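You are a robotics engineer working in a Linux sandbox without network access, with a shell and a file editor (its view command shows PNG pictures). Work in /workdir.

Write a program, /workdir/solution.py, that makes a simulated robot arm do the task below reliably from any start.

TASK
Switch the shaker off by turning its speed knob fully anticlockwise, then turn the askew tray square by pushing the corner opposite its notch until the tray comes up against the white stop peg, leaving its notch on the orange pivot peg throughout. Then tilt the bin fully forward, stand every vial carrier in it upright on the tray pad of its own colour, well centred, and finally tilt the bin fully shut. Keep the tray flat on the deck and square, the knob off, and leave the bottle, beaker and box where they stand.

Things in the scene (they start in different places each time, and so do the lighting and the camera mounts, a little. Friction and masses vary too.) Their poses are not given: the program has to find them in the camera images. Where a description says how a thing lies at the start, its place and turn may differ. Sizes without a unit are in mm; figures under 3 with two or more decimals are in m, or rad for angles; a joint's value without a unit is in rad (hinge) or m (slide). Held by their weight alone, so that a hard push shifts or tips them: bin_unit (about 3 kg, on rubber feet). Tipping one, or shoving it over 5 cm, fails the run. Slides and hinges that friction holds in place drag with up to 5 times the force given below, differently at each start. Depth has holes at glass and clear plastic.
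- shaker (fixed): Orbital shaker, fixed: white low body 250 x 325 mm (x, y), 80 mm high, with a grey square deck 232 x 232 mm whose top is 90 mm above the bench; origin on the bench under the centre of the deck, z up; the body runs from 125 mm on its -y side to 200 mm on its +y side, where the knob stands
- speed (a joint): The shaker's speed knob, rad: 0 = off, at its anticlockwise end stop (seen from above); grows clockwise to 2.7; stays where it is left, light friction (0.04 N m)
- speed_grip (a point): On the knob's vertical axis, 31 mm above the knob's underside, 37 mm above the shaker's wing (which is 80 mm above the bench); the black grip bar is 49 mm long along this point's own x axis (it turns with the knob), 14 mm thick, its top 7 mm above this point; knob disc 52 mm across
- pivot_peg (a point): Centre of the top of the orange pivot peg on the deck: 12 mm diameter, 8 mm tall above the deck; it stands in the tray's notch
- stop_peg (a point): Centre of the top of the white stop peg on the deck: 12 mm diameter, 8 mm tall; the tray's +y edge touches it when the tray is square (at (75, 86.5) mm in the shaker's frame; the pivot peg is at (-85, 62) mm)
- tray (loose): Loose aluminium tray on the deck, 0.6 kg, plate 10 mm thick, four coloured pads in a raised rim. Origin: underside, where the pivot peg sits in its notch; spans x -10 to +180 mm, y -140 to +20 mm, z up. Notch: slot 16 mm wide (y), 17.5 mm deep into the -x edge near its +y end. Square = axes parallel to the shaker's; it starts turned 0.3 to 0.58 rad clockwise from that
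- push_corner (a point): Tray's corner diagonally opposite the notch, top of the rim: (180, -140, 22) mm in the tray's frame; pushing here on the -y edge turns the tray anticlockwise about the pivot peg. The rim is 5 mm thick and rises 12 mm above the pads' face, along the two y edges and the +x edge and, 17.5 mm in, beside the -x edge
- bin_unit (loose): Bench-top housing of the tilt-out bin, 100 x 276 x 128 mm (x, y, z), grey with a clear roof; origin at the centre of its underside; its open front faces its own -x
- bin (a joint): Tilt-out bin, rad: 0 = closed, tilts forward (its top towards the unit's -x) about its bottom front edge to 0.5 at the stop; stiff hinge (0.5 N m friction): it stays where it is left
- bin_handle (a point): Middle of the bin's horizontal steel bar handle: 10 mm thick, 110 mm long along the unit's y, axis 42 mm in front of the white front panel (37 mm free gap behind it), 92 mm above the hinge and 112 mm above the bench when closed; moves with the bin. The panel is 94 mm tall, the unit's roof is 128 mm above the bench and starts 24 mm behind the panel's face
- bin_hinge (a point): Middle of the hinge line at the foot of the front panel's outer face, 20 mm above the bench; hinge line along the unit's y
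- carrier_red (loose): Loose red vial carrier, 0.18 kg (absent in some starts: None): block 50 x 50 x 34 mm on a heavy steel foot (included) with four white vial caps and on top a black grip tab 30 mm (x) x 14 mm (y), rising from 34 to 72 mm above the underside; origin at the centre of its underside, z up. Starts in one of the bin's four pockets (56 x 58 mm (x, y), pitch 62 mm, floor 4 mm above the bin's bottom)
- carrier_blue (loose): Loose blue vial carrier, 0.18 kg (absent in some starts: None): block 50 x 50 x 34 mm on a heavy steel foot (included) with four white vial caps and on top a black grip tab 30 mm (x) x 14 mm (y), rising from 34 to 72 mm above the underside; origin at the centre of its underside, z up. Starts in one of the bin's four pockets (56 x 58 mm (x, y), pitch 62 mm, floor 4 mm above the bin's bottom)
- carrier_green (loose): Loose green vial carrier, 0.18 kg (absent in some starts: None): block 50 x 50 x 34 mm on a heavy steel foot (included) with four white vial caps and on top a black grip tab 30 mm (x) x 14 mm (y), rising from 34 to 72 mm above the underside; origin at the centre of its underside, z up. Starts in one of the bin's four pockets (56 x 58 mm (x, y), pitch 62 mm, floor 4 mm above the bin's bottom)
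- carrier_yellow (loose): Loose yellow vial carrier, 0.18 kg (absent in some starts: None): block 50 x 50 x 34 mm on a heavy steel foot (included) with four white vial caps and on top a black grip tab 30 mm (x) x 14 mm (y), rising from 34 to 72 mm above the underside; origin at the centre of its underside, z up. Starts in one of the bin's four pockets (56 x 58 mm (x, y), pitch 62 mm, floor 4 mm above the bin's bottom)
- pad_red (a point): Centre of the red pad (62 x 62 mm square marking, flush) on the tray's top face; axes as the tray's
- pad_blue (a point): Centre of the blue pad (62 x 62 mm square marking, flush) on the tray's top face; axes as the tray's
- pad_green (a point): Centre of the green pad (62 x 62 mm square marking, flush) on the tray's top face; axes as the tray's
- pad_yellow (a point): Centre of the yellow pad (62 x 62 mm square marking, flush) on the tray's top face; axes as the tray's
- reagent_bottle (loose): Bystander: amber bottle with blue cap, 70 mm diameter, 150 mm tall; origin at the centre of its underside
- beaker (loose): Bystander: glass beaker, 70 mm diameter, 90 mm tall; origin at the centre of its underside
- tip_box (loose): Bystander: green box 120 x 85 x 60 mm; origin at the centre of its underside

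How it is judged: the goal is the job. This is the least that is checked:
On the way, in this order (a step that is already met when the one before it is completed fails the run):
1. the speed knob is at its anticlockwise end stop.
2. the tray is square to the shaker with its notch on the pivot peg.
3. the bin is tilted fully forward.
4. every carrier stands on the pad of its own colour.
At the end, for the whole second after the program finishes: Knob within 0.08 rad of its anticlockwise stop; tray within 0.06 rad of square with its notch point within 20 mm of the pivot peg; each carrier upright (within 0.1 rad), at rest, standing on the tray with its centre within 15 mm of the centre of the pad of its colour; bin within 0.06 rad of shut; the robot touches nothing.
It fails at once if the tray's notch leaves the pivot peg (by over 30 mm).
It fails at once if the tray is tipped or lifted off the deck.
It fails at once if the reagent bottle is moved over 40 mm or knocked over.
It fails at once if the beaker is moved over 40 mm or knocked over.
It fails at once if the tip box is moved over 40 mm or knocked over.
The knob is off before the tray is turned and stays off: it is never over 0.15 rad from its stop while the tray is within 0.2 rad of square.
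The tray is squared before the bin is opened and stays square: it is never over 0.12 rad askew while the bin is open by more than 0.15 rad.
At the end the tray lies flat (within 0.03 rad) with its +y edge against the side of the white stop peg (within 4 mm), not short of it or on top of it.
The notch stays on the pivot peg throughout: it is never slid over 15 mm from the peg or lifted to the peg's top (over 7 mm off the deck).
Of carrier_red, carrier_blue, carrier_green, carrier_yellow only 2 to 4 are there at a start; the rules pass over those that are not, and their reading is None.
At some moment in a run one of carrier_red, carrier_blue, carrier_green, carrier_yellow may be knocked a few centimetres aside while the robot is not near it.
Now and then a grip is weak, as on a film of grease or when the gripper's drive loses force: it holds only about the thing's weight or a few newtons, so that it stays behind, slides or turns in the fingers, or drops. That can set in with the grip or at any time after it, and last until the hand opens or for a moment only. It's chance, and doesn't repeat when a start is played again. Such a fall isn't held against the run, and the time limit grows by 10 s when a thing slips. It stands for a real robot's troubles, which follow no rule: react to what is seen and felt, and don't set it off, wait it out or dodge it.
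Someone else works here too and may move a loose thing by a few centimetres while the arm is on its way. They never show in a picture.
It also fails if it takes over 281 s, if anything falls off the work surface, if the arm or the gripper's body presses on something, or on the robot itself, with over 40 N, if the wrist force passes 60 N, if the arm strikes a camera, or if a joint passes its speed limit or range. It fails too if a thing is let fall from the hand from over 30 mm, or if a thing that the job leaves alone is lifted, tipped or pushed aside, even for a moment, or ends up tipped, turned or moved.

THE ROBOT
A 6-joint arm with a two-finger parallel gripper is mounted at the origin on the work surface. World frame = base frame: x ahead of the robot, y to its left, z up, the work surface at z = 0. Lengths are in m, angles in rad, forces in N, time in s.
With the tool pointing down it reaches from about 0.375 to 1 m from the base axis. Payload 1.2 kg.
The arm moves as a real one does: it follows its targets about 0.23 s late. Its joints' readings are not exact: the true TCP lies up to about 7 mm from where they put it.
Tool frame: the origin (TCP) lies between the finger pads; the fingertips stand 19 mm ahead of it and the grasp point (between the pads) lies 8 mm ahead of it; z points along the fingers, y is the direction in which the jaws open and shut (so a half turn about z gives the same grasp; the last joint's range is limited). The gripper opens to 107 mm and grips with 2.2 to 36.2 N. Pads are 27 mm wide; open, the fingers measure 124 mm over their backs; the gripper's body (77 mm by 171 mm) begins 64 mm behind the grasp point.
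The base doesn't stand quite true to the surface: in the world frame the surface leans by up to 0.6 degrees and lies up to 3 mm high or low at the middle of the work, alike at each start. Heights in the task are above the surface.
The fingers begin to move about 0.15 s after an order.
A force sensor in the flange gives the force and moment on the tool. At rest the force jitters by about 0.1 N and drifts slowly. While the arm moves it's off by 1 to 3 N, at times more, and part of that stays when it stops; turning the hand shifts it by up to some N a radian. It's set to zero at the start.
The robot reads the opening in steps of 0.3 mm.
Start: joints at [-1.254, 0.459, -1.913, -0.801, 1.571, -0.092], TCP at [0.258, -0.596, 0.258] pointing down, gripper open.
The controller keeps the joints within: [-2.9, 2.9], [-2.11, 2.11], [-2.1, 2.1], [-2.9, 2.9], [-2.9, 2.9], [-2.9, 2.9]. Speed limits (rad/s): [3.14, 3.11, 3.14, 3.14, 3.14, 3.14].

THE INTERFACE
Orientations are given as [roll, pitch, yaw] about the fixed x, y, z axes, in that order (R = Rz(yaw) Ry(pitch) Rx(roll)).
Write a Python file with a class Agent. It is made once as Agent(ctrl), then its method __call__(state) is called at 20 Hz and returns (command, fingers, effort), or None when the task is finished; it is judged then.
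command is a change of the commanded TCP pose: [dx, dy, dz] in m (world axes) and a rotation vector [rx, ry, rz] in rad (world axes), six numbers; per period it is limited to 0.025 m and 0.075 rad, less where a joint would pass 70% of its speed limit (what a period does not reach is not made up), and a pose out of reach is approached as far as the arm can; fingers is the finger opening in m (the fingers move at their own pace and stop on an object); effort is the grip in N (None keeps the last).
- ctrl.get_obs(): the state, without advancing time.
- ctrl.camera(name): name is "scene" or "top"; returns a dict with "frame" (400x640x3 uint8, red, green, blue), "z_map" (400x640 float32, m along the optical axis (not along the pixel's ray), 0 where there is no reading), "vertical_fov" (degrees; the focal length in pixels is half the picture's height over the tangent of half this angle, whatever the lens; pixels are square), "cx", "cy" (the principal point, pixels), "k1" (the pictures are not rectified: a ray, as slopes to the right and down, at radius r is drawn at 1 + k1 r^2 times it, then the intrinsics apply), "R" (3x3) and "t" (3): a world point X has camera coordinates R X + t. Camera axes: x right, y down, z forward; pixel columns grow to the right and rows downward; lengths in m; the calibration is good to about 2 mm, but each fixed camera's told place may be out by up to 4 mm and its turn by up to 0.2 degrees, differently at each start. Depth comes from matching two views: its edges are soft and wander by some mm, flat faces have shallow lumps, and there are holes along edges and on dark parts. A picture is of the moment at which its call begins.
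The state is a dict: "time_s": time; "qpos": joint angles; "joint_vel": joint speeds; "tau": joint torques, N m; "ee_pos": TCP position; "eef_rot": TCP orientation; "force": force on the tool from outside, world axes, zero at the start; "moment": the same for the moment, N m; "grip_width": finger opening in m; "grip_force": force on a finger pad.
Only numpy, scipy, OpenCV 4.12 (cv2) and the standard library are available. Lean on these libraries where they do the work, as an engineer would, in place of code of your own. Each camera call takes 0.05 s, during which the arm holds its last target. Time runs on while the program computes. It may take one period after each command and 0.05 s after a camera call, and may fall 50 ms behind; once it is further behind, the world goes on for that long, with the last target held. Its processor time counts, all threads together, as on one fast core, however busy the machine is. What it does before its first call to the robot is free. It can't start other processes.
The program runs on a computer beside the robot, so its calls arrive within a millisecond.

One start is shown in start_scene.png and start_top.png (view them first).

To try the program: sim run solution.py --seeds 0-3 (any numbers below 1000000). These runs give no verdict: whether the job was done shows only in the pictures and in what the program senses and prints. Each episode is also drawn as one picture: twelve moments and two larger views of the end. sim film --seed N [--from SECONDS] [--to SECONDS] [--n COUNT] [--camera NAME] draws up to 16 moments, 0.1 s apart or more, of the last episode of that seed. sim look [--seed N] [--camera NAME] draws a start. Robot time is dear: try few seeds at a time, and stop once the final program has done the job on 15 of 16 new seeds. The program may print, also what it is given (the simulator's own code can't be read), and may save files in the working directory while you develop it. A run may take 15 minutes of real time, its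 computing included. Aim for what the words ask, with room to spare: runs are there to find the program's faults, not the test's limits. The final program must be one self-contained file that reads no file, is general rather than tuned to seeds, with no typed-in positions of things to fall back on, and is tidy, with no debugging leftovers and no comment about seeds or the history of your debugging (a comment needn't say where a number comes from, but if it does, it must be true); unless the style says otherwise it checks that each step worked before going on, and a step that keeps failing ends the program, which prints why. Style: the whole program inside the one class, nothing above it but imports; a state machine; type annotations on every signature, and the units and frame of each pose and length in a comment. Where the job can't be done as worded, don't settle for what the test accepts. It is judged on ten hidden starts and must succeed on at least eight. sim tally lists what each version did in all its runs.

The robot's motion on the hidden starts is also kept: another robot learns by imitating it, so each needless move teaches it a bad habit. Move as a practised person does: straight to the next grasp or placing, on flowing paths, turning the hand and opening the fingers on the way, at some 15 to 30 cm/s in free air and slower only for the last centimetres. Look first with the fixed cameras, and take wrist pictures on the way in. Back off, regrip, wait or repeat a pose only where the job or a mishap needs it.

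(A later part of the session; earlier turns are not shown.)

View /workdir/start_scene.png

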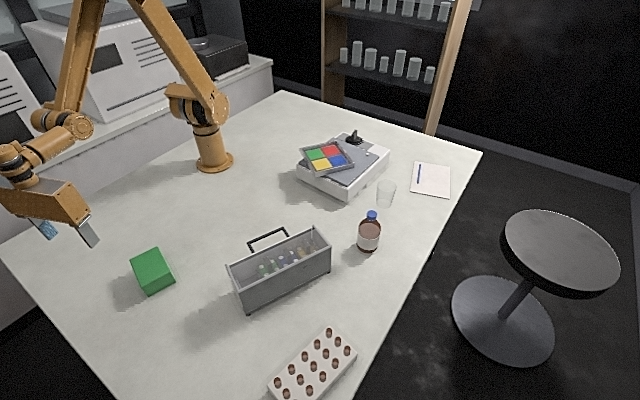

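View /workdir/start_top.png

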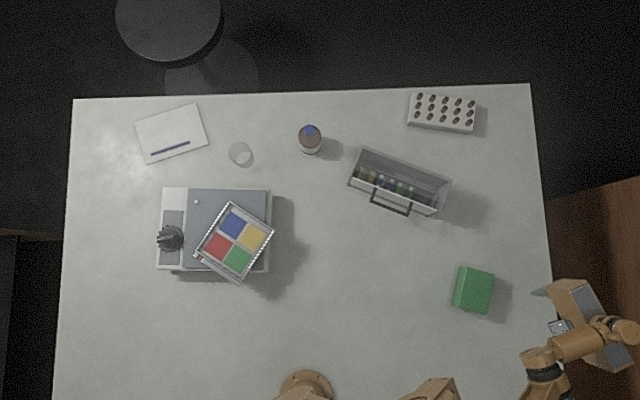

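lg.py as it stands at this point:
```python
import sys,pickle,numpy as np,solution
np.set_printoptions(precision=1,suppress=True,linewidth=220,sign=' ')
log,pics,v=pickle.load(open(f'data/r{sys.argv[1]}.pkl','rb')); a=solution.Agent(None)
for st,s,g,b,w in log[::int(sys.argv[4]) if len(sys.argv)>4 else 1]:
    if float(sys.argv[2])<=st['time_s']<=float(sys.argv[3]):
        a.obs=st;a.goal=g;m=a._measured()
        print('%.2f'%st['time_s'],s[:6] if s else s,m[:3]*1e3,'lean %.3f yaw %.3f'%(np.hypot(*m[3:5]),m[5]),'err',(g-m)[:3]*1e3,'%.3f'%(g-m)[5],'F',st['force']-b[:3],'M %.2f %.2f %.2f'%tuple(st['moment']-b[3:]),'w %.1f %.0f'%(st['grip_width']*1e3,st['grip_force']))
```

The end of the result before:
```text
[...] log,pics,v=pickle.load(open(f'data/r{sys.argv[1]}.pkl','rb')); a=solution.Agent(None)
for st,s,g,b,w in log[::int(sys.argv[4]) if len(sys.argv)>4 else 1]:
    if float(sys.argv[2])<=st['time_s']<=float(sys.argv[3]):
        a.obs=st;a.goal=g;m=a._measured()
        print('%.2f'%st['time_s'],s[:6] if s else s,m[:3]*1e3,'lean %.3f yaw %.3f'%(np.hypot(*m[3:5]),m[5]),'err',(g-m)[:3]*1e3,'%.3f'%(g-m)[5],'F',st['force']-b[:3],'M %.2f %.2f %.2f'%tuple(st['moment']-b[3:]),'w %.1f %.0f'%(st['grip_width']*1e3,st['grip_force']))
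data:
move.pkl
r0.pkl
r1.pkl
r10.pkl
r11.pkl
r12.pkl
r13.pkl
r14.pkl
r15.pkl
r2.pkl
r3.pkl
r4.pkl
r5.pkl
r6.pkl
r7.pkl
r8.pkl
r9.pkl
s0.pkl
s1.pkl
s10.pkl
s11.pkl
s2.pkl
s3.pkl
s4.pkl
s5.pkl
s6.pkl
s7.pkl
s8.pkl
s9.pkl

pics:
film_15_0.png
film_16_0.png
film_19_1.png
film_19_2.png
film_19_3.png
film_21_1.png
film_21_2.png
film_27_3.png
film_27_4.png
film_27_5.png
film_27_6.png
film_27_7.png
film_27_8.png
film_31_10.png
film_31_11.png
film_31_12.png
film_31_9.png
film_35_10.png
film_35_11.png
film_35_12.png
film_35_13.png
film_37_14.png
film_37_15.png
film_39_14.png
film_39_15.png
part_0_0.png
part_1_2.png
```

```bash
cd /workdir && sed -n '252,270p;730,776p;998,1200p' solution.py; cat o.txt; cat tv.py
```

```text
        if first:
            u, v = np.meshgrid(np.arange(columns) - view["cx"], np.arange(rows) - view["cy"])
            slope = drawn = np.dstack([u, v]) / view["focal"]
            for _ in range(2):
                slope = drawn / (1 + view["k1"] * (slope ** 2).sum(-1, keepdims=True))
            self.rays = (np.dstack([slope, np.ones_like(u)]) @ view["R"]).astype(np.float32)
        view["frame"] = (sum(s["frame"].astype(np.uint16) for s in shots) // count).astype(np.uint8)
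        view["white"] = np.minimum.reduce(cv2.split(view["frame"])).astype(np.float32)
        readings = sum((s["z_map"] > 0).astype(np.float32) for s in shots)
        depth = sum(s["z_map"] for s in shots) / np.where(readings > 0, readings, np.float32("nan"))
        view["cloud"] = self.rays * depth[..., None] + view["eye"].astype(np.float32)
        if first:
            points = view["cloud"][::4, ::4].reshape(-1, 3).astype(float)
            for band in (0.02, 0.008, 0.004, 0.004):
                flat = points[np.abs(self._height(points)) < band]
                self.bench = np.linalg.lstsq(np.c_[flat[:, :2], np.ones(len(flat))], flat[:, 2], rcond=None)[0]
        view["height"] = self._height(view["cloud"])
        view["arm"] = cv2.dilate((view["height"] > 0.215).astype(np.uint8), np.ones((11, 11), np.uint8))
        view["glass"] = cv2.morphologyEx(np.isnan(depth).astype(np.uint8), cv2.MORPH_OPEN, np.ones((5, 5), np.uint8))
    def _square_tray(self) -> Steps:
        """Pushes the tray's far corner round the pivot peg until the stop peg pushes back."""
        corner = np.array([0.162, -0.140 - self.PAD / 2])  # fingertips in the tray frame, m

        def pusher(yaw: float, rise: float = 0.0) -> np.ndarray:
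            tips = self._world(np.r_[self.tray[:2], yaw], [*corner, self.DECK + 0.008 + rise])
            return np.r_[tips + self.at_shaker, 0, 0, yaw + 1.5 * np.pi]

        start, square = self.tray[2], self.shaker[2] - 0.015
        for _ in self._glide(self._lift() + [(pusher(start - 0.11, 0.1 if self.tray_model else 0.07), self.FAST),
                                             (pusher(start - 0.1, 0.035), 0.15)], halt=False):
            if self._measured()[2] > 0.145:  # clear of the knob
                self.opening = 0.0
            yield
        yaw = start - 0.05
        if (yield from self._glide([(pusher(start - 0.09), 0.06), (pusher(yaw), 0.06)], self._bump(-self.UP, 6), False)):
            return self._retry("something is in the way beside the tray", "inspect")
        self._tare()
        give, stopped, radius = np.zeros(6), False, np.hypot(*corner)
        while not stopped and yaw < square + 0.12:
            yaw += self.DT * np.clip(4 * (square - 0.02 - yaw), self.CREEP / radius, self.NEAR / radius)
            outward = self._rot(yaw) @ corner / radius
            give[:2] += self.DT * 0.0004 * outward * (outward @ self._load()[:2])  # so as not to jam on the pivot peg
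            self.goal = pusher(yaw) + give
            yield
            near = self._measured()[5] > pusher(square - 0.06)[5]
            stopped = self._bump(np.array([-outward[1], outward[0], 0.0]), 4.5 if near else 15)()
        self.goal, self.speed = self._measured(), 0.0
        away = self.goal - 0.012 * np.r_[self._rot(square)[:, 1], 0, 0, 0, 0]
        self.way_out = [(away + 0.002 * self.UP, self.NEAR), (away + 0.04 * self.UP, self.FAST), (away + 0.085 * self.UP, self.FAST)]
        if not (stopped and near):
            return self._retry("the tray did not come up against the stop peg", "inspect")
        self.tray = np.r_[self.tray[:2], square]
        self._note("tray against the stop peg")
        return "inspect" if self.tray_model else "open_bin"

    def _open_bin(self) -> Steps:
        """Spreads the jaws between the handle and the roof's edge until the bin is at its stop."""
        tilts = np.linspace(0, 0.7, 15)
        spans = np.array([self.ROOF_EDGE - self._rot(tilt) @ self.HANDLE for tilt in tilts])
        widths = np.hypot(*spans.T) - 2 * self.FINGER - 0.0065  # less half the bar

        def spreader(width: float, depth: float = 0.015) -> np.ndarray:
            lean = np.interp(width, widths, np.arctan2(spans[:, 1], spans[:, 0]))
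            return self._jaws_across(self.ROOF_EDGE - self._rot(lean) @ [max(width, snug) / 2 + self.FINGER, depth], lean)

        snug = np.interp(self.tilt, tilts, widths)
                                                      lambda: bump() or self._empty()))
        lost = lost or self._empty()
        rise = self.goal[2] - over(0.0)[2]
        self.opening = self.held + 0.022
        if lost or not stands:
            yield from self._wait(0.3)
            self.dropped.add(colour)
            return self._retry(f"the {colour} carrier slipped from the hand", "inspect")
        self.goal = self.goal + 0.001 * self.UP
        seen = self._observe(2)
        tilt = self._find_tilt()
        self.carriers[colour] = carrier
        self.unchecked.add(colour)
        self._note(f"{colour} carrier set down")
        yield from self._wait(0.15)
        yield from self._glide([(self.goal + 0.03 * self.UP, self.FAST)], halt=False)
        self.way_out = [(self.goal + max(0.035, self.CLEAR + 0.02 - self.goal[2]) * self.UP, self.FAST)]
        doubtful = not seen or rise > 0.02 or (tilt is not None and abs(tilt - self.tilt) > 0.06)
        return "inspect" if doubtful or self.tilt == 0 else "choose"

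    def _shut_bin(self) -> Steps:
        """Braces one fingertip on the roof and draws the panel in with the other."""
        brace, press = np.array([0.052, self.ROOF - self.HINGE[1]]), np.array([0.0, 0.087])  # x, z in bin axes
        spans = np.array([brace - self._rot(tilt) @ press for tilt in np.linspace(-0.1, self.OPEN, 13)])
        widths = np.hypot(*spans.T)

        def squeezer(width: float) -> np.ndarray:
            lean = np.interp(width, widths, np.arctan2(spans[:, 1], spans[:, 0]))
            return self._jaws_across(brace - self._rot(lean) @ [width / 2, 0.0], lean)

        self.opening = self.WIDEST if self.tilt > 0.3 else 0.09
        landing = squeezer(self.opening)
        yield from self._glide(self._lift() + [(landing + 0.085 * self.UP, self.FAST), (landing + 0.055 * self.UP, 0.2),
                                               (landing + 0.035 * self.UP, self.NEAR)], halt=False)
        unit = self.unit
        if not self._observe():
            return self._retry("the bin unit has been moved", "inspect")
        if unit is not self.unit or self._plan() is not None:
            self.way_out, self.speed = [(landing + 0.08 * self.UP, self.FAST)], 0.0
            return self._retry("things have changed since the last look", "choose")
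        down = [(landing + 0.012 * self.UP, self.FEEL), (landing + 0.004 * self.UP, self.CREEP), (landing - 0.012 * self.UP, self.CREEP)]
        touched = yield from self._glide(down, self._bump(-self.UP, 3.5))
        if not touched or self.goal[2] > landing[2] + 0.012:
            return self._retry("the fingertip did not land on the roof", "inspect")
        self.bias = np.mean(list(self.wrenches)[:5], 0)
        point = self._bin_point(0.0, [brace[0], 0.0, brace[1]]) + self.at_bin + (self.goal - landing)[:3]
        self.goal = self.goal - 0.001 * self.UP
        yield from self._lever(squeezer, float(np.hypot(*(brace - press))) - 0.003, point)
        self.opening = self.obs["grip_width"] + 0.012
        self.goal = self.goal + 0.002 * self.UP
        yield from self._wait(0.15)
        back = np.r_[self._tcp(self.goal)[1].apply([0.0, 0.0, -1.0]), 0, 0, 0]
        self.way_out = [(self.goal + 0.02 * back, 0.15), (self.goal + 0.06 * back + 0.02 * self.UP, self.FAST)]
        self.tilt = 0.0
        return "inspect"

    def _inspect(self) -> Steps:
        """Draws the arm out of the top camera's way and takes stock of everything."""
        swing = np.arctan2(self.unit[1], self.unit[0]) - 0.4 - 0.25 * bool(self._missing())
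        aside = np.r_[self._rot(swing) @ [0.42, 0.0], self.CLEAR + 0.02, 0, 0, np.clip(self.goal[5], np.pi + swing - 2.2, np.pi + swing + 2.2)]
        yield from self._glide(self._lift() + [(aside, self.FAST)])
        self._look(2)
        unit = self._find_unit()
        if unit is None and self._unit_moved():
            return self._retry("the bin unit is not to be seen", "inspect")
        self.unit = self.unit if unit is None else unit
        tilt = self._find_tilt()
        if tilt is not None:
            if abs(tilt - self.tilt) > 0.035 and self._retry("the bin is not at its stop", "choose") is None:
                return None
            self.tilt = 0.0 if tilt < 0.025 else self.OPEN if tilt > 0.465 else tilt
        if not self.tray_model:
            if not self._find_tray():
                return self._retry("the tray is not to be seen", "inspect")
            if self._peg_gap() <= 0.0025:
                self._track_tray()
        self.carriers = dict.fromkeys(self.carriers)
        self._observe(2)
        for colour in self._missing():
            self.carriers[colour] = self._find_fallen(colour)
        return "choose"
seed 14: ran (103.15 s)
  peaks (forces smoothed over 0.04 s; joint_speed as a share of its limit): {'wrist_N': 16.57, 'joint_speed': 0.47}; upsets: ['carrier_yellow knocked at 49.8 s']
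  printed:
      0.0 s  knob at 1.52 rad, tray -0.38 rad askew, carriers: red, yellow, blue, green
       FAULT knob grip
     11.7 s  the knob did not come up against its stop
     15.8 s  knob off [ 0.9  0.5 -2. ]
       FAULT short push
     21.2 s  the tray did not come up against the stop peg
     24.2 s  the tray stands off the stop peg
     28.6 s  tray against the stop peg
       FAULT unit belief
     31.0 s  the bin unit has been moved
       FAULT entry 1
     35.0 s  a finger missed the gap before the roof
       FAULT lever short
     39.0 s  the jaws did not bring the bin to its stop
     40.5 s  the bin is not at its stop
            lever w 89.9/90.9 F 12 unit [ 559.8 -318.2  -47.8]
     45.2 s  bin open [ 3.5  0.4 -3.1] gap -0.1
     53.1 s  blue carrier set down
     55.9 s  things have changed since the last look
     62.8 s  green carrier set down
     71.8 s  yellow carrier set down
     81.7 s  red carrier set down
       FAULT repush
     85.3 s  tray against the stop peg
     90.1 s  things have changed since the last look
     90.8 s  the bin unit has been moved
     94.0 s  things have changed since the last look
     94.7 s  the bin unit has been moved
     97.9 s  things have changed since the last look
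     98.6 s  the bin unit has been moved
    101.8 s  giving up: things have changed since the last look
    unit [ 564.6 -303.2    5.3] id 407719
seed 15: ran (74.81 s, 0.06 s of it while the program computed)
  peaks (forces smoothed over 0.04 s; joint_speed as a share of its limit): {'wrist_N': 19.03, 'joint_speed': 0.36}; upsets: ['carrier_yellow knocked at 41.8 s']
  printed:
      0.0 s  knob at 1.56 rad, tray -0.48 rad askew, carriers: red, yellow
       FAULT knob grip
     11.6 s  the knob did not come up against its stop
     15.9 s  knob off [ 2.6  1.9 -3.3]
       FAULT short push
     21.8 s  the tray did not come up against the stop peg
     24.8 s  the tray stands off the stop peg
     29.2 s  tray against the stop peg
       FAULT unit belief
     31.4 s  the bin unit has been moved
       FAULT entry 0
     35.2 s  a finger missed the gap before the roof
     36.3 s  a finger missed the gap before the roof
     37.4 s  a finger missed the gap before the roof
       FAULT lever short
     41.3 s  the jaws did not bring the bin to its stop
            lever w 100.7/90.9 F 3 unit [ 575.4 -280.4 -343.2]
     49.4 s  the jaws did not bring the bin to its stop
            lever w 100.7/90.9 F 3 unit [ 575.4 -280.7 -345. ]
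     57.4 s  the jaws did not bring the bin to its stop
            lever w 100.7/90.9 F 3 unit [ 575.4 -280.7 -345. ]
     65.4 s  the jaws did not bring the bin to its stop
            lever w 100.7/90.9 F 3 unit [ 575.4 -280.7 -345. ]
     73.5 s  giving up: the jaws did not bring the bin to its stop
    unit [ 575.4 -280.7 -345. ] id 430867
seed 14 drawn, picture: /workdir/pics/film_39_14.png
seed 15 drawn, picture: /workdir/pics/film_39_15.png
2 run
import sys,pickle,time,numpy as np,solution,cv2
np.set_printoptions(precision=1,suppress=True,linewidth=200)
class C:
    def camera(s,n): s.i+=1; return s.d[s.i%len(s.d)]
def start(ds,st):
    c=C(); c.d=ds; c.i=-1; a=solution.Agent(c); a.obs=st; t=time.time(); a._look(len(ds)); ok=(a._find_tray(),a._find_shaker(),a._find_knob()); a.unit=a._find_unit(); a._read_pockets()
    print(ok,a.tray[2].round(3),a.shaker[2].round(3),round(a.knob,2),'tilt',round(a._find_tilt(),3),a.pockets,a._unit_moved(),list(a._find_carriers()),'%.0fms'%((time.time()-t)*1e3)); return a,c
if __name__=='__main__':
  if len(sys.argv)==1:
    for s in range(12):
        d=pickle.load(open(f'data/s{s}.pkl','rb')); start(d['top'][:3],d['st'])
  for s in sys.argv[1:]:
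    log,pics,v=pickle.load(open(f'data/r{s}.pkl','rb')); G={}
    for t,st,n,d in pics:
        if n=='top': d=dict(d,z_map=d['z_map'].astype(np.float32)*(1e-4 if d['z_map'].dtype==np.uint16 else 1)); G.setdefault((t,st),[]).append(d)
    G=list(G.items()); a,c=start(G[0][1],log[0][0])
    for (t,st),ds in G[1:]:
        c.d=ds; a.obs=min(log,key=lambda l:abs(l[0]['time_s']-t))[0]
        if st=='open_bin' and not a.tray_model: a._look(len(ds)); print('tray',a._find_tray(),a._peg_gap()*1e3); a._track_tray(); a.tilt=.5; continue
        t0=time.time(); ok=a._observe(1); dt=time.time()-t0
        print(round(t,1),st,ok,'%.0fms'%(dt*1e3),'unit',a.unit*1e3,'tilt',a._find_tilt(),'gap %.1f'%(a._peg_gap()*1e3),a.tray*1e3,a.pockets)
        for k,(b,r) in a._find_carriers().items(): print('      ',k,(b-a._pad(k))*1e3,r.as_rotvec()*100-[0,0,a.tray[2]*100],a._on_pad(k),a._pad_free(k))
```

```bash
cd /workdir && python3 lg.py 15 33.5 50 3; cat > t6.py <<'P'
import sys,pickle,numpy as np,cv2
s=sys.argv[1]; ts=[float(x) for x in sys.argv[2:]]
log,pics,v=pickle.load(open(f'data/r{s}.pkl','rb'))
print([(round(p[0],1),p[1]) for p in pics])
ims=[]
for t in ts:
    d=min(pics,key=lambda p:abs(p[0]-t))[3]; im=d['frame'].copy(); z=im.copy(); z[d['z_map']==0]=(255,0,255); ims.append(np.hstack([im,z]))
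cv2.imwrite('o.png',np.vstack(ims)[...,::-1])
P
python3 t6.py 14 90 90.7; cp o.png o1.png; python3 t6.py 15 40.6 42.8 50.9
```

View /workdir/o1.png

View /workdir/o.png

```text
33.50 open_b [ 292.2 -305.2  229.3] lean 0.006 yaw 4.366 err [33.7  8.8 -6.4] 0.001 F [-0.1 -0.6 -0.1] M -0.01 0.03 0.03 w 32.0 0
33.65 open_b [ 308.4 -301.6  226.3] lean 0.022 yaw 4.366 err [ 56.   14.9 -10.5] 0.001 F [-1.  -1.1  0. ] M 0.01 0.05 -0.00 w 32.0 0
33.80 open_b [ 336.6 -294.9  220.8] lean 0.049 yaw 4.367 err [ 67.9  18.4 -12.5] 0.001 F [-0.9 -0.5 -0.9] M 0.02 0.05 0.02 w 32.0 0
33.95 open_b [ 372.7 -286.   214.1] lean 0.084 yaw 4.368 err [ 71.5  19.5 -14. ] -0.001 F [-0.1 -0.2 -0.8] M 0.04 0.05 0.01 w 32.0 0
34.10 open_b [ 411.5 -276.3  206.5] lean 0.121 yaw 4.368 err [ 71.1  19.1 -17. ] -0.001 F [-1.3 -1.6 -0.1] M 0.04 0.05 0.00 w 32.0 0
34.25 open_b [ 450.6 -266.5  197.6] lean 0.159 yaw 4.369 err [ 56.5  13.2 -30.8] -0.002 F [-0.9 -0.1 -0.9] M 0.04 0.08 -0.01 w 32.0 0
34.40 open_b [ 484.9 -258.3  183.4] lean 0.191 yaw 4.371 err [ 26.5   3.4 -38.4] -0.003 F [ 0.5 -0.6  0.7] M 0.07 0.06 0.03 w 32.0 0
34.60 open_b [ 504.8 -255.3  155. ] lean 0.203 yaw 4.369 err [  8.3  -0.1 -18.5] -0.001 F [ 0.6 -0.4  0.6] M 0.05 0.10 0.01 w 32.0 0
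34.75 open_b [ 509.7 -255.9  143.6] lean 0.207 yaw 4.367 err [  4.4   0.  -12. ] 0.001 F [ 0.  -0.8 -0.4] M 0.06 0.13 0.01 w 32.0 0
34.90 open_b [ 512.2 -256.4  137.1] lean 0.209 yaw 4.366 err [  2.9   0.2 -10.3] 0.001 F [ 0.3 -0.6  0.4] M 0.05 0.14 0.00 w 32.0 0
35.05 open_b [ 513.7 -256.5  131.6] lean 0.210 yaw 4.367 err [ 2.3 -0.1 -9.7] 0.000 F [-0.1  0.   0.1] M 0.04 0.12 0.01 w 32.0 0
35.20 open_b [ 514.8 -256.5  126.4] lean 0.210 yaw 4.367 err [ 2.2 -0.4 -9.3] -0.000 F [-0.1 -0.5  0.1] M 0.05 0.12 0.00 w 32.0 0
35.35 open_b [ 514.9 -256.5  124.5] lean 0.205 yaw 4.367 err [-1.4  0.6  4.9] 0.000 F [-3.1 -0.  19.3] M -0.01 0.44 0.00 w 32.0 9
35.50 open_b [ 515.  -256.5  125.4] lean 0.208 yaw 4.367 err [-5.3  2.3  4.9] 0.000 F [-0.2 -0.5  0.6] M -0.05 0.12 0.01 w 32.0 0
35.65 open_b [ 512.3 -254.9  127.8] lean 0.208 yaw 4.368 err [-2.7  0.6  2.5] -0.001 F [ 0.3 -0.5 -0.4] M 0.06 0.15 0.02 w 32.0 0
35.80 open_b [ 510.5 -254.3  129.7] lean 0.209 yaw 4.368 err [-0.6 -0.  -0.6] -0.001 F [ 0.8  0.  -0.2] M 0.06 0.13 0.02 w 32.0 0
35.95 open_b [ 509.9 -254.3  129.9] lean 0.209 yaw 4.368 err [ 0.7 -0.3 -4.5] -0.000 F [ 0.5 -0.3 -0.2] M 0.05 0.13 0.02 w 32.0 0
36.10 open_b [ 510.2 -254.5  128.6] lean 0.210 yaw 4.368 err [ 1.1 -0.3 -6.9] -0.000 F [ 0.9 -0.  -0.3] M 0.04 0.12 0.01 w 32.0 0
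36.25 open_b [ 510.4 -254.7  124.7] lean 0.209 yaw 4.368 err [ 1.6 -0.4 -6.7] -0.000 F [-0.1 -0.5  0.7] M 0.03 0.12 0.01 w 32.0 0
36.40 open_b [ 510.3 -254.6  124.1] lean 0.205 yaw 4.367 err [-1.5  0.6  4.7] 0.000 F [-2.3 -0.1 19.8] M -0.08 0.25 -0.01 w 32.0 10
36.55 open_b [ 510.4 -254.6  124.7] lean 0.208 yaw 4.367 err [-5.3  2.1  5. ] 0.000 F [ 1.1 -0.7  1.1] M -0.03 -0.02 0.02 w 32.0 0
36.70 open_b [ 507.3 -253.3  126.7] lean 0.206 yaw 4.367 err [-2.3  0.7  3. ] -0.000 F [ 0.4 -0.2 -0.1] M 0.05 0.14 0.03 w 32.0 0
36.85 open_b [ 505.7 -252.8  128.7] lean 0.208 yaw 4.367 err [-0.4  0.2 -0.2] 0.000 F [ 0.2 -0.6 -0.4] M 0.05 0.14 0.02 w 32.0 0
37.00 open_b [ 505.3 -252.7  128.9] lean 0.209 yaw 4.367 err [ 0.7 -0.2 -4.1] 0.000 F [ 0.4 -0.3 -0.2] M 0.06 0.13 0.02 w 32.0 0
37.15 open_b [ 505.7 -253.   127.7] lean 0.210 yaw 4.367 err [ 1.1 -0.2 -6.6] 0.000 F [-0.  -0.1  0.7] M 0.03 0.13 0.03 w 32.0 0
37.30 open_b [ 506.  -253.1  123.9] lean 0.209 yaw 4.367 err [ 1.5 -0.3 -6.5] 0.000 F [-0.1  0.1 -0. ] M 0.04 0.13 0.02 w 32.0 0
37.45 open_b [ 506.1 -253.2  122.3] lean 0.206 yaw 4.367 err [-1.5  0.6  4.9] 0.000 F [-1.   0.4 15.4] M 0.00 0.12 -0.02 w 32.0 6
37.60 open_b [ 505.9 -253.1  122.9] lean 0.208 yaw 4.367 err [-5.2  2.1  5.1] 0.000 F [ 1.2 -0.6 -0.3] M 0.02 0.15 0.03 w 32.0 0
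37.75 open_b [ 503.2 -251.7  125.1] lean 0.207 yaw 4.368 err [-2.5  0.7  3. ] -0.000 F [ 0.6 -0.3  0.2] M 0.06 0.15 0.01 w 32.0 0
37.90 open_b [ 501.5 -251.2  127.1] lean 0.208 yaw 4.367 err [-0.6  0.1 -0.2] -0.000 F [ 0.9 -0.5  0.1] M 0.06 0.15 0.02 w 32.0 0
38.05 open_b [ 501.  -251.   127.2] lean 0.209 yaw 4.367 err [ 0.6 -0.3 -4. ] -0.000 F [ 0.9 -0.8 -0.2] M 0.07 0.15 0.04 w 32.0 0
38.20 open_b [ 501.5 -251.3  126. ] lean 0.210 yaw 4.367 err [ 0.9 -0.3 -6.5] -0.000 F [ 0.7 -0.5  0.5] M 0.06 0.15 0.04 w 32.0 0
38.35 open_b [ 501.7 -251.5  122.3] lean 0.209 yaw 4.367 err [ 1.4 -0.4 -6.5] -0.000 F [ 0.3 -1.   0.2] M 0.06 0.14 0.02 w 32.0 0
38.50 open_b [ 502.  -251.7  118.3] lean 0.208 yaw 4.367 err [ 1.9 -0.4 -6.1] 0.000 F [ 0.3 -0.1  0.6] M 0.04 0.14 0.00 w 32.0 0
38.65 open_b [ 502.7 -251.9  114.7] lean 0.207 yaw 4.367 err [ 1.8 -0.5 -6.2] 0.000 F [-1.  -0.4  0.9] M 0.10 0.29 0.00 w 32.0 0
38.80 open_b [ 503.5 -252.   111.3] lean 0.207 yaw 4.367 err [ 1.8 -0.7 -6.4] 0.000 F [-1.7  0.2  2. ] M 0.16 0.50 0.02 w 32.0 1
38.95 open_b [ 504.3 -252.1  107.8] lean 0.207 yaw 4.367 err [ 1.6 -0.7 -5.7] 0.000 F [-3.6  0.7  2.9] M 0.24 0.75 0.02 w 32.0 2
39.10 open_b [ 505.  -252.3  104.4] lean 0.207 yaw 4.367 err [ 0.9 -0.6 -2.3] -0.000 F [-4.7  1.7  4. ] M 0.34 0.95 0.01 w 32.0 2
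39.25 open_b [ 505.3 -252.4  102.8] lean 0.207 yaw 4.367 err [ 0.5 -0.4 -0.6] -0.000 F [-0.1 -0.3  0.1] M 0.03 0.02 -0.00 w 32.0 2
39.40 open_b [ 505.4 -252.5  102.5] lean 0.207 yaw 4.367 err [ 0.4 -0.4 -0.3] -0.000 F [-0.5  0.2  1.1] M 0.07 0.07 0.01 w 32.0 3
39.55 open_b [ 505.9 -252.7  102.3] lean 0.209 yaw 4.368 err [-0.1 -0.1 -0.1] -0.000 F [ 1.3  0.1 -0.7] M 0.03 -0.24 0.02 w 33.0 2
39.70 open_b [ 506.9 -253.3  101.8] lean 0.212 yaw 4.368 err [-2.   0.8 -0.4] -0.000 F [ 0.1 -0.3 -4.4] M 0.00 -0.03 -0.01 w 37.3 2
39.85 open_b [ 504.9 -252.6  101.2] lean 0.209 yaw 4.367 err [-2.   0.6 -0.8] 0.000 F [-3.5 -1.1  3.2] M -0.23 0.28 -0.11 w 41.6 4
40.00 open_b [ 503.  -251.8  100.5] lean 0.218 yaw 4.367 err [-2.2  0.4 -1. ] 0.001 F [-4.8 -0.3  2.5] M -0.12 0.59 -0.11 w 46.2 5
40.15 open_b [ 501.1 -251.2   99.6] lean 0.233 yaw 4.367 err [-2.4  0.3 -1.2] 0.001 F [-4.7 -0.1  2. ] M -0.02 0.61 -0.08 w 50.5 5
40.30 open_b [ 499.1 -250.5   98.5] lean 0.250 yaw 4.367 err [-2.6  0.2 -1.3] 0.001 F [-4.5  0.4  1.2] M 0.07 0.49 -0.05 w 55.1 5
40.45 open_b [ 497.3 -249.8   97.3] lean 0.268 yaw 4.367 err [-2.7  0.1 -1.4] 0.000 F [-3.8  0.6  0.7] M 0.07 0.40 -0.03 w 59.8 5
40.60 open_b [ 495.4 -249.2   95.9] lean 0.287 yaw 4.367 err [-2.6  0.  -1.5] 0.000 F [-3.   0.5 -0. ] M 0.09 0.32 -0.02 w 64.1 4
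40.75 open_b [ 493.6 -248.6   94.5] lean 0.307 yaw 4.367 err [-2.6  0.  -1.6] 0.000 F [-2.7  0.6 -0.6] M 0.11 0.27 -0.00 w 68.7 4
40.90 open_b [ 491.8 -247.9   93.2] lean 0.325 yaw 4.367 err [ 1.2 -0.4  0.8] 0.000 F [-1.9  0.8 -4.6] M 0.26 0.50 0.05 w 73.0 4
41.05 open_b [ 494.4 -249.3   93.6] lean 0.328 yaw 4.368 err [-2.9  1.5  5.4] -0.001 F [ 5.3 -2.4 -5. ] M -0.27 -0.82 -0.01 w 62.8 0
41.20 open_b [ 493.6 -248.7   94.7] lean 0.319 yaw 4.368 err [-7.8  2.9 23.1] -0.000 F [ 5.2 -2.3 -5. ] M -0.26 -0.79 -0.02 w 56.4 0
41.35 inspec [ 490.5 -247.   104.3] lean 0.315 yaw 4.368 err [-8.2  1.1 38.4] -0.001 F [ 5.5 -1.6 -4.6] M -0.26 -0.78 -0.00 w 56.4 0
41.50 inspec [ 486.1 -246.   123.7] lean 0.314 yaw 4.368 err [-21.4  -6.   54.7] -0.001 F [ 5.9 -1.7 -5.1] M -0.26 -0.80 -0.00 w 56.4 0
41.65 inspec [ 477.  -248.2  152.4] lean 0.302 yaw 4.369 err [-44.4 -14.7  50.5] -0.002 F [ 5.6 -2.2 -5.6] M -0.23 -0.84 -0.01 w 56.4 0
41.80 inspec [ 456.4 -256.   182.1] lean 0.273 yaw 4.370 err [-61.1 -19.7  35. ] -0.002 F [ 6.3 -3.3 -4.3] M -0.26 -0.86 0.02 w 56.4 0
41.95 inspec [ 425.2 -267.1  203.7] lean 0.228 yaw 4.369 err [-68.9 -22.   21.2] -0.002 F [ 5.4 -2.9 -4. ] M -0.27 -0.87 -0.01 w 56.4 0
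42.10 inspec [ 388.8 -279.9  217.3] lean 0.173 yaw 4.368 err [-71.3 -22.5  11.5] -0.001 F [ 5.4 -1.5 -4.3] M -0.28 -0.89 -0.00 w 56.4 0
42.25 inspec [ 350.6 -293.3  225. ] lean 0.116 yaw 4.368 err [-60.6 -18.6   4.9] -0.000 F [ 5.5 -2.9 -5. ] M -0.30 -0.91 0.01 w 56.4 0
42.40 inspec [ 316.3 -304.9  228.7] lean 0.064 yaw 4.366 err [-38.5 -11.1   1.3] 0.001 F [ 4.8 -3.  -5.4] M -0.33 -0.93 0.00 w 56.4 0
42.55 inspec [ 292.9 -312.4  230. ] lean 0.029 yaw 4.366 err [-17.   -4.2  -0. ] 0.002 F [ 4.5 -2.1 -4.6] M -0.34 -0.94 0.01 w 56.4 0
42.70 inspec [ 282.1 -315.5  230.4] lean 0.012 yaw 4.367 err [-6.1 -1.2 -0.4] 0.001 F [ 5.2 -1.6 -4.7] M -0.35 -0.97 -0.00 w 56.4 0
43.05 open_b [ 277.2 -316.6  230.2] lean 0.003 yaw 4.368 err [ 7.   2.7 -1.7] -0.001 F [ 5.5 -2.3 -4.4] M -0.34 -0.98 -0.00 w 56.4 0
43.20 open_b [ 278.5 -315.7  229.6] lean 0.003 yaw 4.366 err [25.3  8.3 -4.8] 0.001 F [ 4.7 -2.3 -4.7] M -0.35 -0.96 0.00 w 51.7 0
43.35 open_b [ 290.5 -312.2  227.3] lean 0.015 yaw 4.366 err [47.6 16.2 -9. ] 0.002 F [ 3.5 -3.3 -4.2] M -0.32 -0.96 -0.02 w 33.3 0
43.50 open_b [ 314.4 -304.9  222.9] lean 0.039 yaw 4.367 err [ 63.   21.8 -11.9] 0.002 F [ 4.1 -2.6 -6.1] M -0.33 -0.95 -0.02 w 32.0 0
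43.65 open_b [ 347.9 -294.2  216.6] lean 0.072 yaw 4.368 err [ 68.6  24.1 -13.4] 0.001 F [ 4.1 -2.3 -5.1] M -0.33 -0.96 -0.01 w 32.0 0
43.80 open_b [ 385.4 -281.9  209.4] lean 0.108 yaw 4.369 err [ 69.5  24.2 -15.5] -0.000 F [ 4.  -1.  -3.1] M -0.33 -0.95 -0.01 w 32.0 0
43.95 open_b [ 423.8 -269.4  201.2] lean 0.146 yaw 4.370 err [ 65.7  21.8 -22.6] -0.001 F [ 4.4 -2.2 -5.3] M -0.32 -0.94 -0.01 w 32.0 0
44.10 open_b [ 460.7 -257.6  190. ] lean 0.182 yaw 4.372 err [ 35.3   8.4 -38.6] -0.003 F [ 6.2 -2.  -4.4] M -0.28 -0.95 -0.01 w 32.0 0
44.25 open_b [ 484.2 -251.   169.9] lean 0.201 yaw 4.373 err [ 13.8   1.1 -28.6] -0.003 F [ 6.  -1.9 -3.8] M -0.29 -0.91 -0.02 w 32.0 0
44.45 open_b [ 494.8 -250.2  147.3] lean 0.206 yaw 4.369 err [  4.5  -0.1 -12.5] -0.000 F [ 5.  -1.9 -5. ] M -0.29 -0.88 -0.01 w 32.0 0
44.60 open_b [ 497.9 -250.8  140.9] lean 0.210 yaw 4.368 err [  2.4   0.1 -10.9] 0.001 F [ 4.8 -1.8 -4.2] M -0.29 -0.87 -0.01 w 32.0 0
44.75 open_b [ 499.5 -251.   135.2] lean 0.211 yaw 4.369 err [  1.8  -0.  -10.1] 0.001 F [ 5.3 -2.2 -4.3] M -0.31 -0.87 -0.02 w 32.0 0
44.90 open_b [ 500.5 -251.   129.8] lean 0.211 yaw 4.369 err [ 1.7 -0.3 -9.5] 0.000 F [ 5.7 -2.3 -4.5] M -0.30 -0.87 -0.00 w 32.0 0
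45.05 open_b [ 501.5 -251.1  124.6] lean 0.210 yaw 4.369 err [ 1.7 -0.6 -9.2] -0.000 F [ 5.2 -2.8 -4.4] M -0.29 -0.88 -0.01 w 32.0 0
45.20 open_b [ 502.4 -251.4  119.6] lean 0.210 yaw 4.370 err [ 1.7 -0.7 -9. ] -0.000 F [ 5.  -2.2 -4.6] M -0.29 -0.87 -0.00 w 32.0 0
45.35 open_b [ 502.9 -251.4  114.8] lean 0.208 yaw 4.370 err [ 2.2 -0.9 -9. ] -0.000 F [ 3.3 -1.9 -3.2] M -0.19 -0.59 -0.01 w 32.0 1
45.50 open_b [ 503.9 -251.8  109.8] lean 0.208 yaw 4.369 err [ 1.9 -0.8 -7.7] -0.000 F [ 2.9 -1.6 -2.4] M -0.16 -0.48 -0.01 w 32.0 1
45.65 open_b [ 504.8 -252.2  105.2] lean 0.208 yaw 4.369 err [ 1.  -0.5 -3.1] -0.000 F [ 2.5 -1.1 -2.2] M -0.12 -0.38 0.00 w 32.0 1
45.80 open_b [ 505.3 -252.3  103. ] lean 0.208 yaw 4.369 err [ 0.5 -0.3 -0.9] -0.000 F [-0.6  0.1  0.4] M 0.03 0.06 -0.00 w 32.0 2
45.95 open_b [ 505.4 -252.4  102.7] lean 0.208 yaw 4.369 err [ 0.3 -0.2 -0.6] -0.000 F [-1.7  0.6  1.6] M 0.13 0.27 -0.01 w 32.0 2
46.10 open_b [ 505.9 -252.7  102.5] lean 0.210 yaw 4.369 err [-0.3  0.2 -0.3] -0.000 F [ 0.3  1.   0.4] M 0.08 -0.04 0.01 w 33.0 2
46.25 open_b [ 506.8 -253.2  102. ] lean 0.213 yaw 4.369 err [-2.2  1.1 -0.5] -0.000 F [ 0.7 -0.4 -2.9] M -0.04 -0.06 -0.01 w 37.3 1
46.40 open_b [ 504.9 -252.4  101.4] lean 0.210 yaw 4.369 err [-2.1  0.8 -0.8] 0.000 F [-2.9 -0.7  3. ] M -0.38 0.19 -0.16 w 41.6 3
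46.55 open_b [ 502.9 -251.7  100.8] lean 0.220 yaw 4.368 err [-2.3  0.7 -1.2] 0.001 F [-4.3 -0.6  2. ] M -0.24 0.52 -0.16 w 46.2 4
46.70 open_b [ 501.  -251.    99.8] lean 0.234 yaw 4.368 err [-2.4  0.5 -1.3] 0.001 F [-3.9  0.   2. ] M -0.16 0.57 -0.13 w 50.5 4
46.85 open_b [ 499.1 -250.4   98.7] lean 0.251 yaw 4.368 err [-2.5  0.4 -1.4] 0.001 F [-3.7  0.1  1.5] M -0.10 0.51 -0.12 w 55.1 4
47.00 open_b [ 497.2 -249.7   97.5] lean 0.269 yaw 4.369 err [-2.5  0.3 -1.5] 0.001 F [-3.9 -0.2  0.5] M -0.04 0.45 -0.09 w 59.8 3
47.15 open_b [ 495.3 -249.1   96.2] lean 0.288 yaw 4.369 err [-2.5  0.2 -1.6] 0.000 F [-2.9  0.4  0.1] M 0.00 0.41 -0.07 w 64.1 3
47.30 open_b [ 493.5 -248.5   94.7] lean 0.308 yaw 4.369 err [-2.4  0.1 -1.8] 0.000 F [-2.8  0.3 -0.4] M 0.02 0.36 -0.06 w 68.7 3
47.45 open_b [ 491.8 -247.8   93.2] lean 0.328 yaw 4.369 err [-2.3  0.1 -1.8] 0.000 F [-2.2  0.5 -0.6] M 0.06 0.35 -0.05 w 73.3 3
47.60 open_b [ 490.1 -247.2   91.6] lean 0.348 yaw 4.369 err [-2.2 -0.  -2.1] 0.000 F [-2.3  0.4 -1.2] M 0.06 0.35 -0.04 w 77.6 3
47.75 open_b [ 488.5 -246.7   89.8] lean 0.370 yaw 4.369 err [-1.5 -0.2 -1.5] 0.000 F [-2.2  0.2 -1.1] M 0.07 0.37 -0.03 w 82.2 3
47.90 open_b [ 486.8 -246.1   88.2] lean 0.388 yaw 4.369 err [-0.7 -0.5 -0.8] 0.000 F [-2.7  0.8 -2.2] M 0.14 0.58 -0.02 w 86.5 3
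48.05 open_b [ 485.7 -245.7   87. ] lean 0.401 yaw 4.369 err [-0.4 -0.6 -0.5] 0.000 F [-2.9  1.2 -2.2] M 0.17 0.61 -0.02 w 89.9 3
48.20 open_b [ 485.  -245.5   85.9] lean 0.413 yaw 4.369 err [-0.5 -0.6 -0.5] 0.000 F [-2.5  0.9 -2.4] M 0.14 0.54 -0.02 w 92.1 3
48.35 open_b [ 484.3 -245.2   85. ] lean 0.425 yaw 4.369 err [-0.5 -0.6 -0.5] 0.000 F [-1.6  0.8 -3. ] M 0.15 0.50 -0.02 w 94.2 3
48.50 open_b [ 483.7 -245.    84. ] lean 0.436 yaw 4.369 err [-0.5 -0.6 -0.6] 0.000 F [-2.  -0.  -2.9] M 0.13 0.47 -0.01 w 96.4 3
48.65 open_b [ 483.  -244.7   83. ] lean 0.447 yaw 4.369 err [-0.1 -0.8  0.3] 0.000 F [-2.   0.1 -3.3] M 0.13 0.45 -0.02 w 98.3 3
48.80 open_b [ 482.3 -244.4   82.2] lean 0.452 yaw 4.369 err [ 0.5 -1.1  0.9] 0.000 F [-2.2  0.3 -3.7] M 0.21 0.64 -0.01 w 100.4 3
48.95 open_b [ 482.2 -244.4   82. ] lean 0.455 yaw 4.369 err [ 0.  -0.   0.2] -0.000 F [-1.7  0.7 -2.7] M 0.13 0.42 -0.01 w 100.7 3
49.10 open_b [ 483.4 -245.1   82.2] lean 0.459 yaw 4.370 err [-3.4  1.4  4.7] -0.001 F [ 3.2 -1.3 -2.5] M -0.15 -0.41 -0.01 w 90.2 0
49.25 open_b [ 482.6 -244.7   83.3] lean 0.457 yaw 4.369 err [-10.8   3.9  21.3] -0.000 F [ 4.3 -1.6 -2.8] M -0.13 -0.41 0.01 w 86.9 0
49.40 inspec [ 477.7 -242.5   92.4] lean 0.454 yaw 4.370 err [-9.5  1.9 36.9] -0.001 F [ 3.3 -0.8 -2.8] M -0.13 -0.41 -0.00 w 86.9 0
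49.55 inspec [ 472.1 -241.1  111. ] lean 0.453 yaw 4.369 err [-17.4  -4.8  56. ] -0.000 F [ 2.2 -1.  -3. ] M -0.14 -0.43 -0.01 w 86.9 0
49.70 inspec [ 464.2 -242.6  139.9] lean 0.438 yaw 4.371 err [-37.3 -14.3  56.1] -0.001 F [ 4.2 -0.9 -2.4] M -0.12 -0.46 0.02 w 86.9 0
49.85 inspec [ 446.7 -249.5  172.1] lean 0.400 yaw 4.371 err [-55.1 -21.3  41.8] -0.002 F [ 4.2 -1.1 -3.1] M -0.12 -0.46 0.02 w 86.9 0
50.00 inspec [ 418.5 -261.   197.3] lean 0.336 yaw 4.371 err [-64.8 -24.8  26.5] -0.002 F [ 3.4 -0.2 -2. ] M -0.18 -0.50 0.02 w 86.9 0
[(0.0, 'survey'), (0.0, 'survey'), (0.0, 'survey'), (40.5, 'inspect'), (42.0, 'open_bin'), (46.9, 'take_out'), (49.2, 'take_out'), (53.1, 'set_down'), (53.1, 'set_down'), (55.9, 'take_out'), (56.6, 'take_out'), (59.3, 'take_out'), (62.8, 'set_down'), (62.8, 'set_down'), (65.5, 'take_out'), (67.9, 'take_out'), (71.8, 'set_down'), (71.8, 'set_down'), (75.0, 'take_out'), (77.3, 'take_out'), (81.7, 'set_down'), (81.7, 'set_down'), (88.5, 'inspect'), (88.5, 'inspect'), (88.5, 'inspect'), (88.5, 'inspect'), (90.1, 'shut_bin'), (90.8, 'shut_bin'), (92.5, 'inspect'), (92.5, 'inspect'), (92.5, 'inspect'), (92.5, 'inspect'), (94.0, 'shut_bin'), (94.7, 'shut_bin'), (96.3, 'inspect'), (96.3, 'inspect'), (96.3, 'inspect'), (96.3, 'inspect'), (97.9, 'shut_bin'), (98.6, 'shut_bin'), (100.2, 'inspect'), (100.2, 'inspect'), (100.2, 'inspect'), (100.2, 'inspect'), (101.8, 'shut_bin')]
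[(0.0, 'survey'), (0.0, 'survey'), (0.0, 'survey'), (10.7, 'turn_knob'), (10.7, 'turn_knob'), (15.7, 'turn_knob'), (15.7, 'turn_knob'), (24.8, 'inspect'), (24.8, 'inspect'), (24.8, 'inspect'), (24.8, 'inspect'), (31.4, 'open_bin'), (33.0, 'inspect'), (33.0, 'inspect'), (33.0, 'inspect'), (33.0, 'inspect'), (34.5, 'open_bin'), (42.8, 'inspect'), (42.8, 'inspect'), (42.8, 'inspect'), (42.8, 'inspect'), (44.3, 'open_bin'), (50.9, 'inspect'), (50.9, 'inspect'), (50.9, 'inspect'), (50.9, 'inspect'), (52.3, 'open_bin'), (58.9, 'inspect'), (58.9, 'inspect'), (58.9, 'inspect'), (58.9, 'inspect'), (60.4, 'open_bin'), (66.9, 'inspect'), (66.9, 'inspect'), (66.9, 'inspect'), (66.9, 'inspect'), (68.4, 'open_bin')]
```

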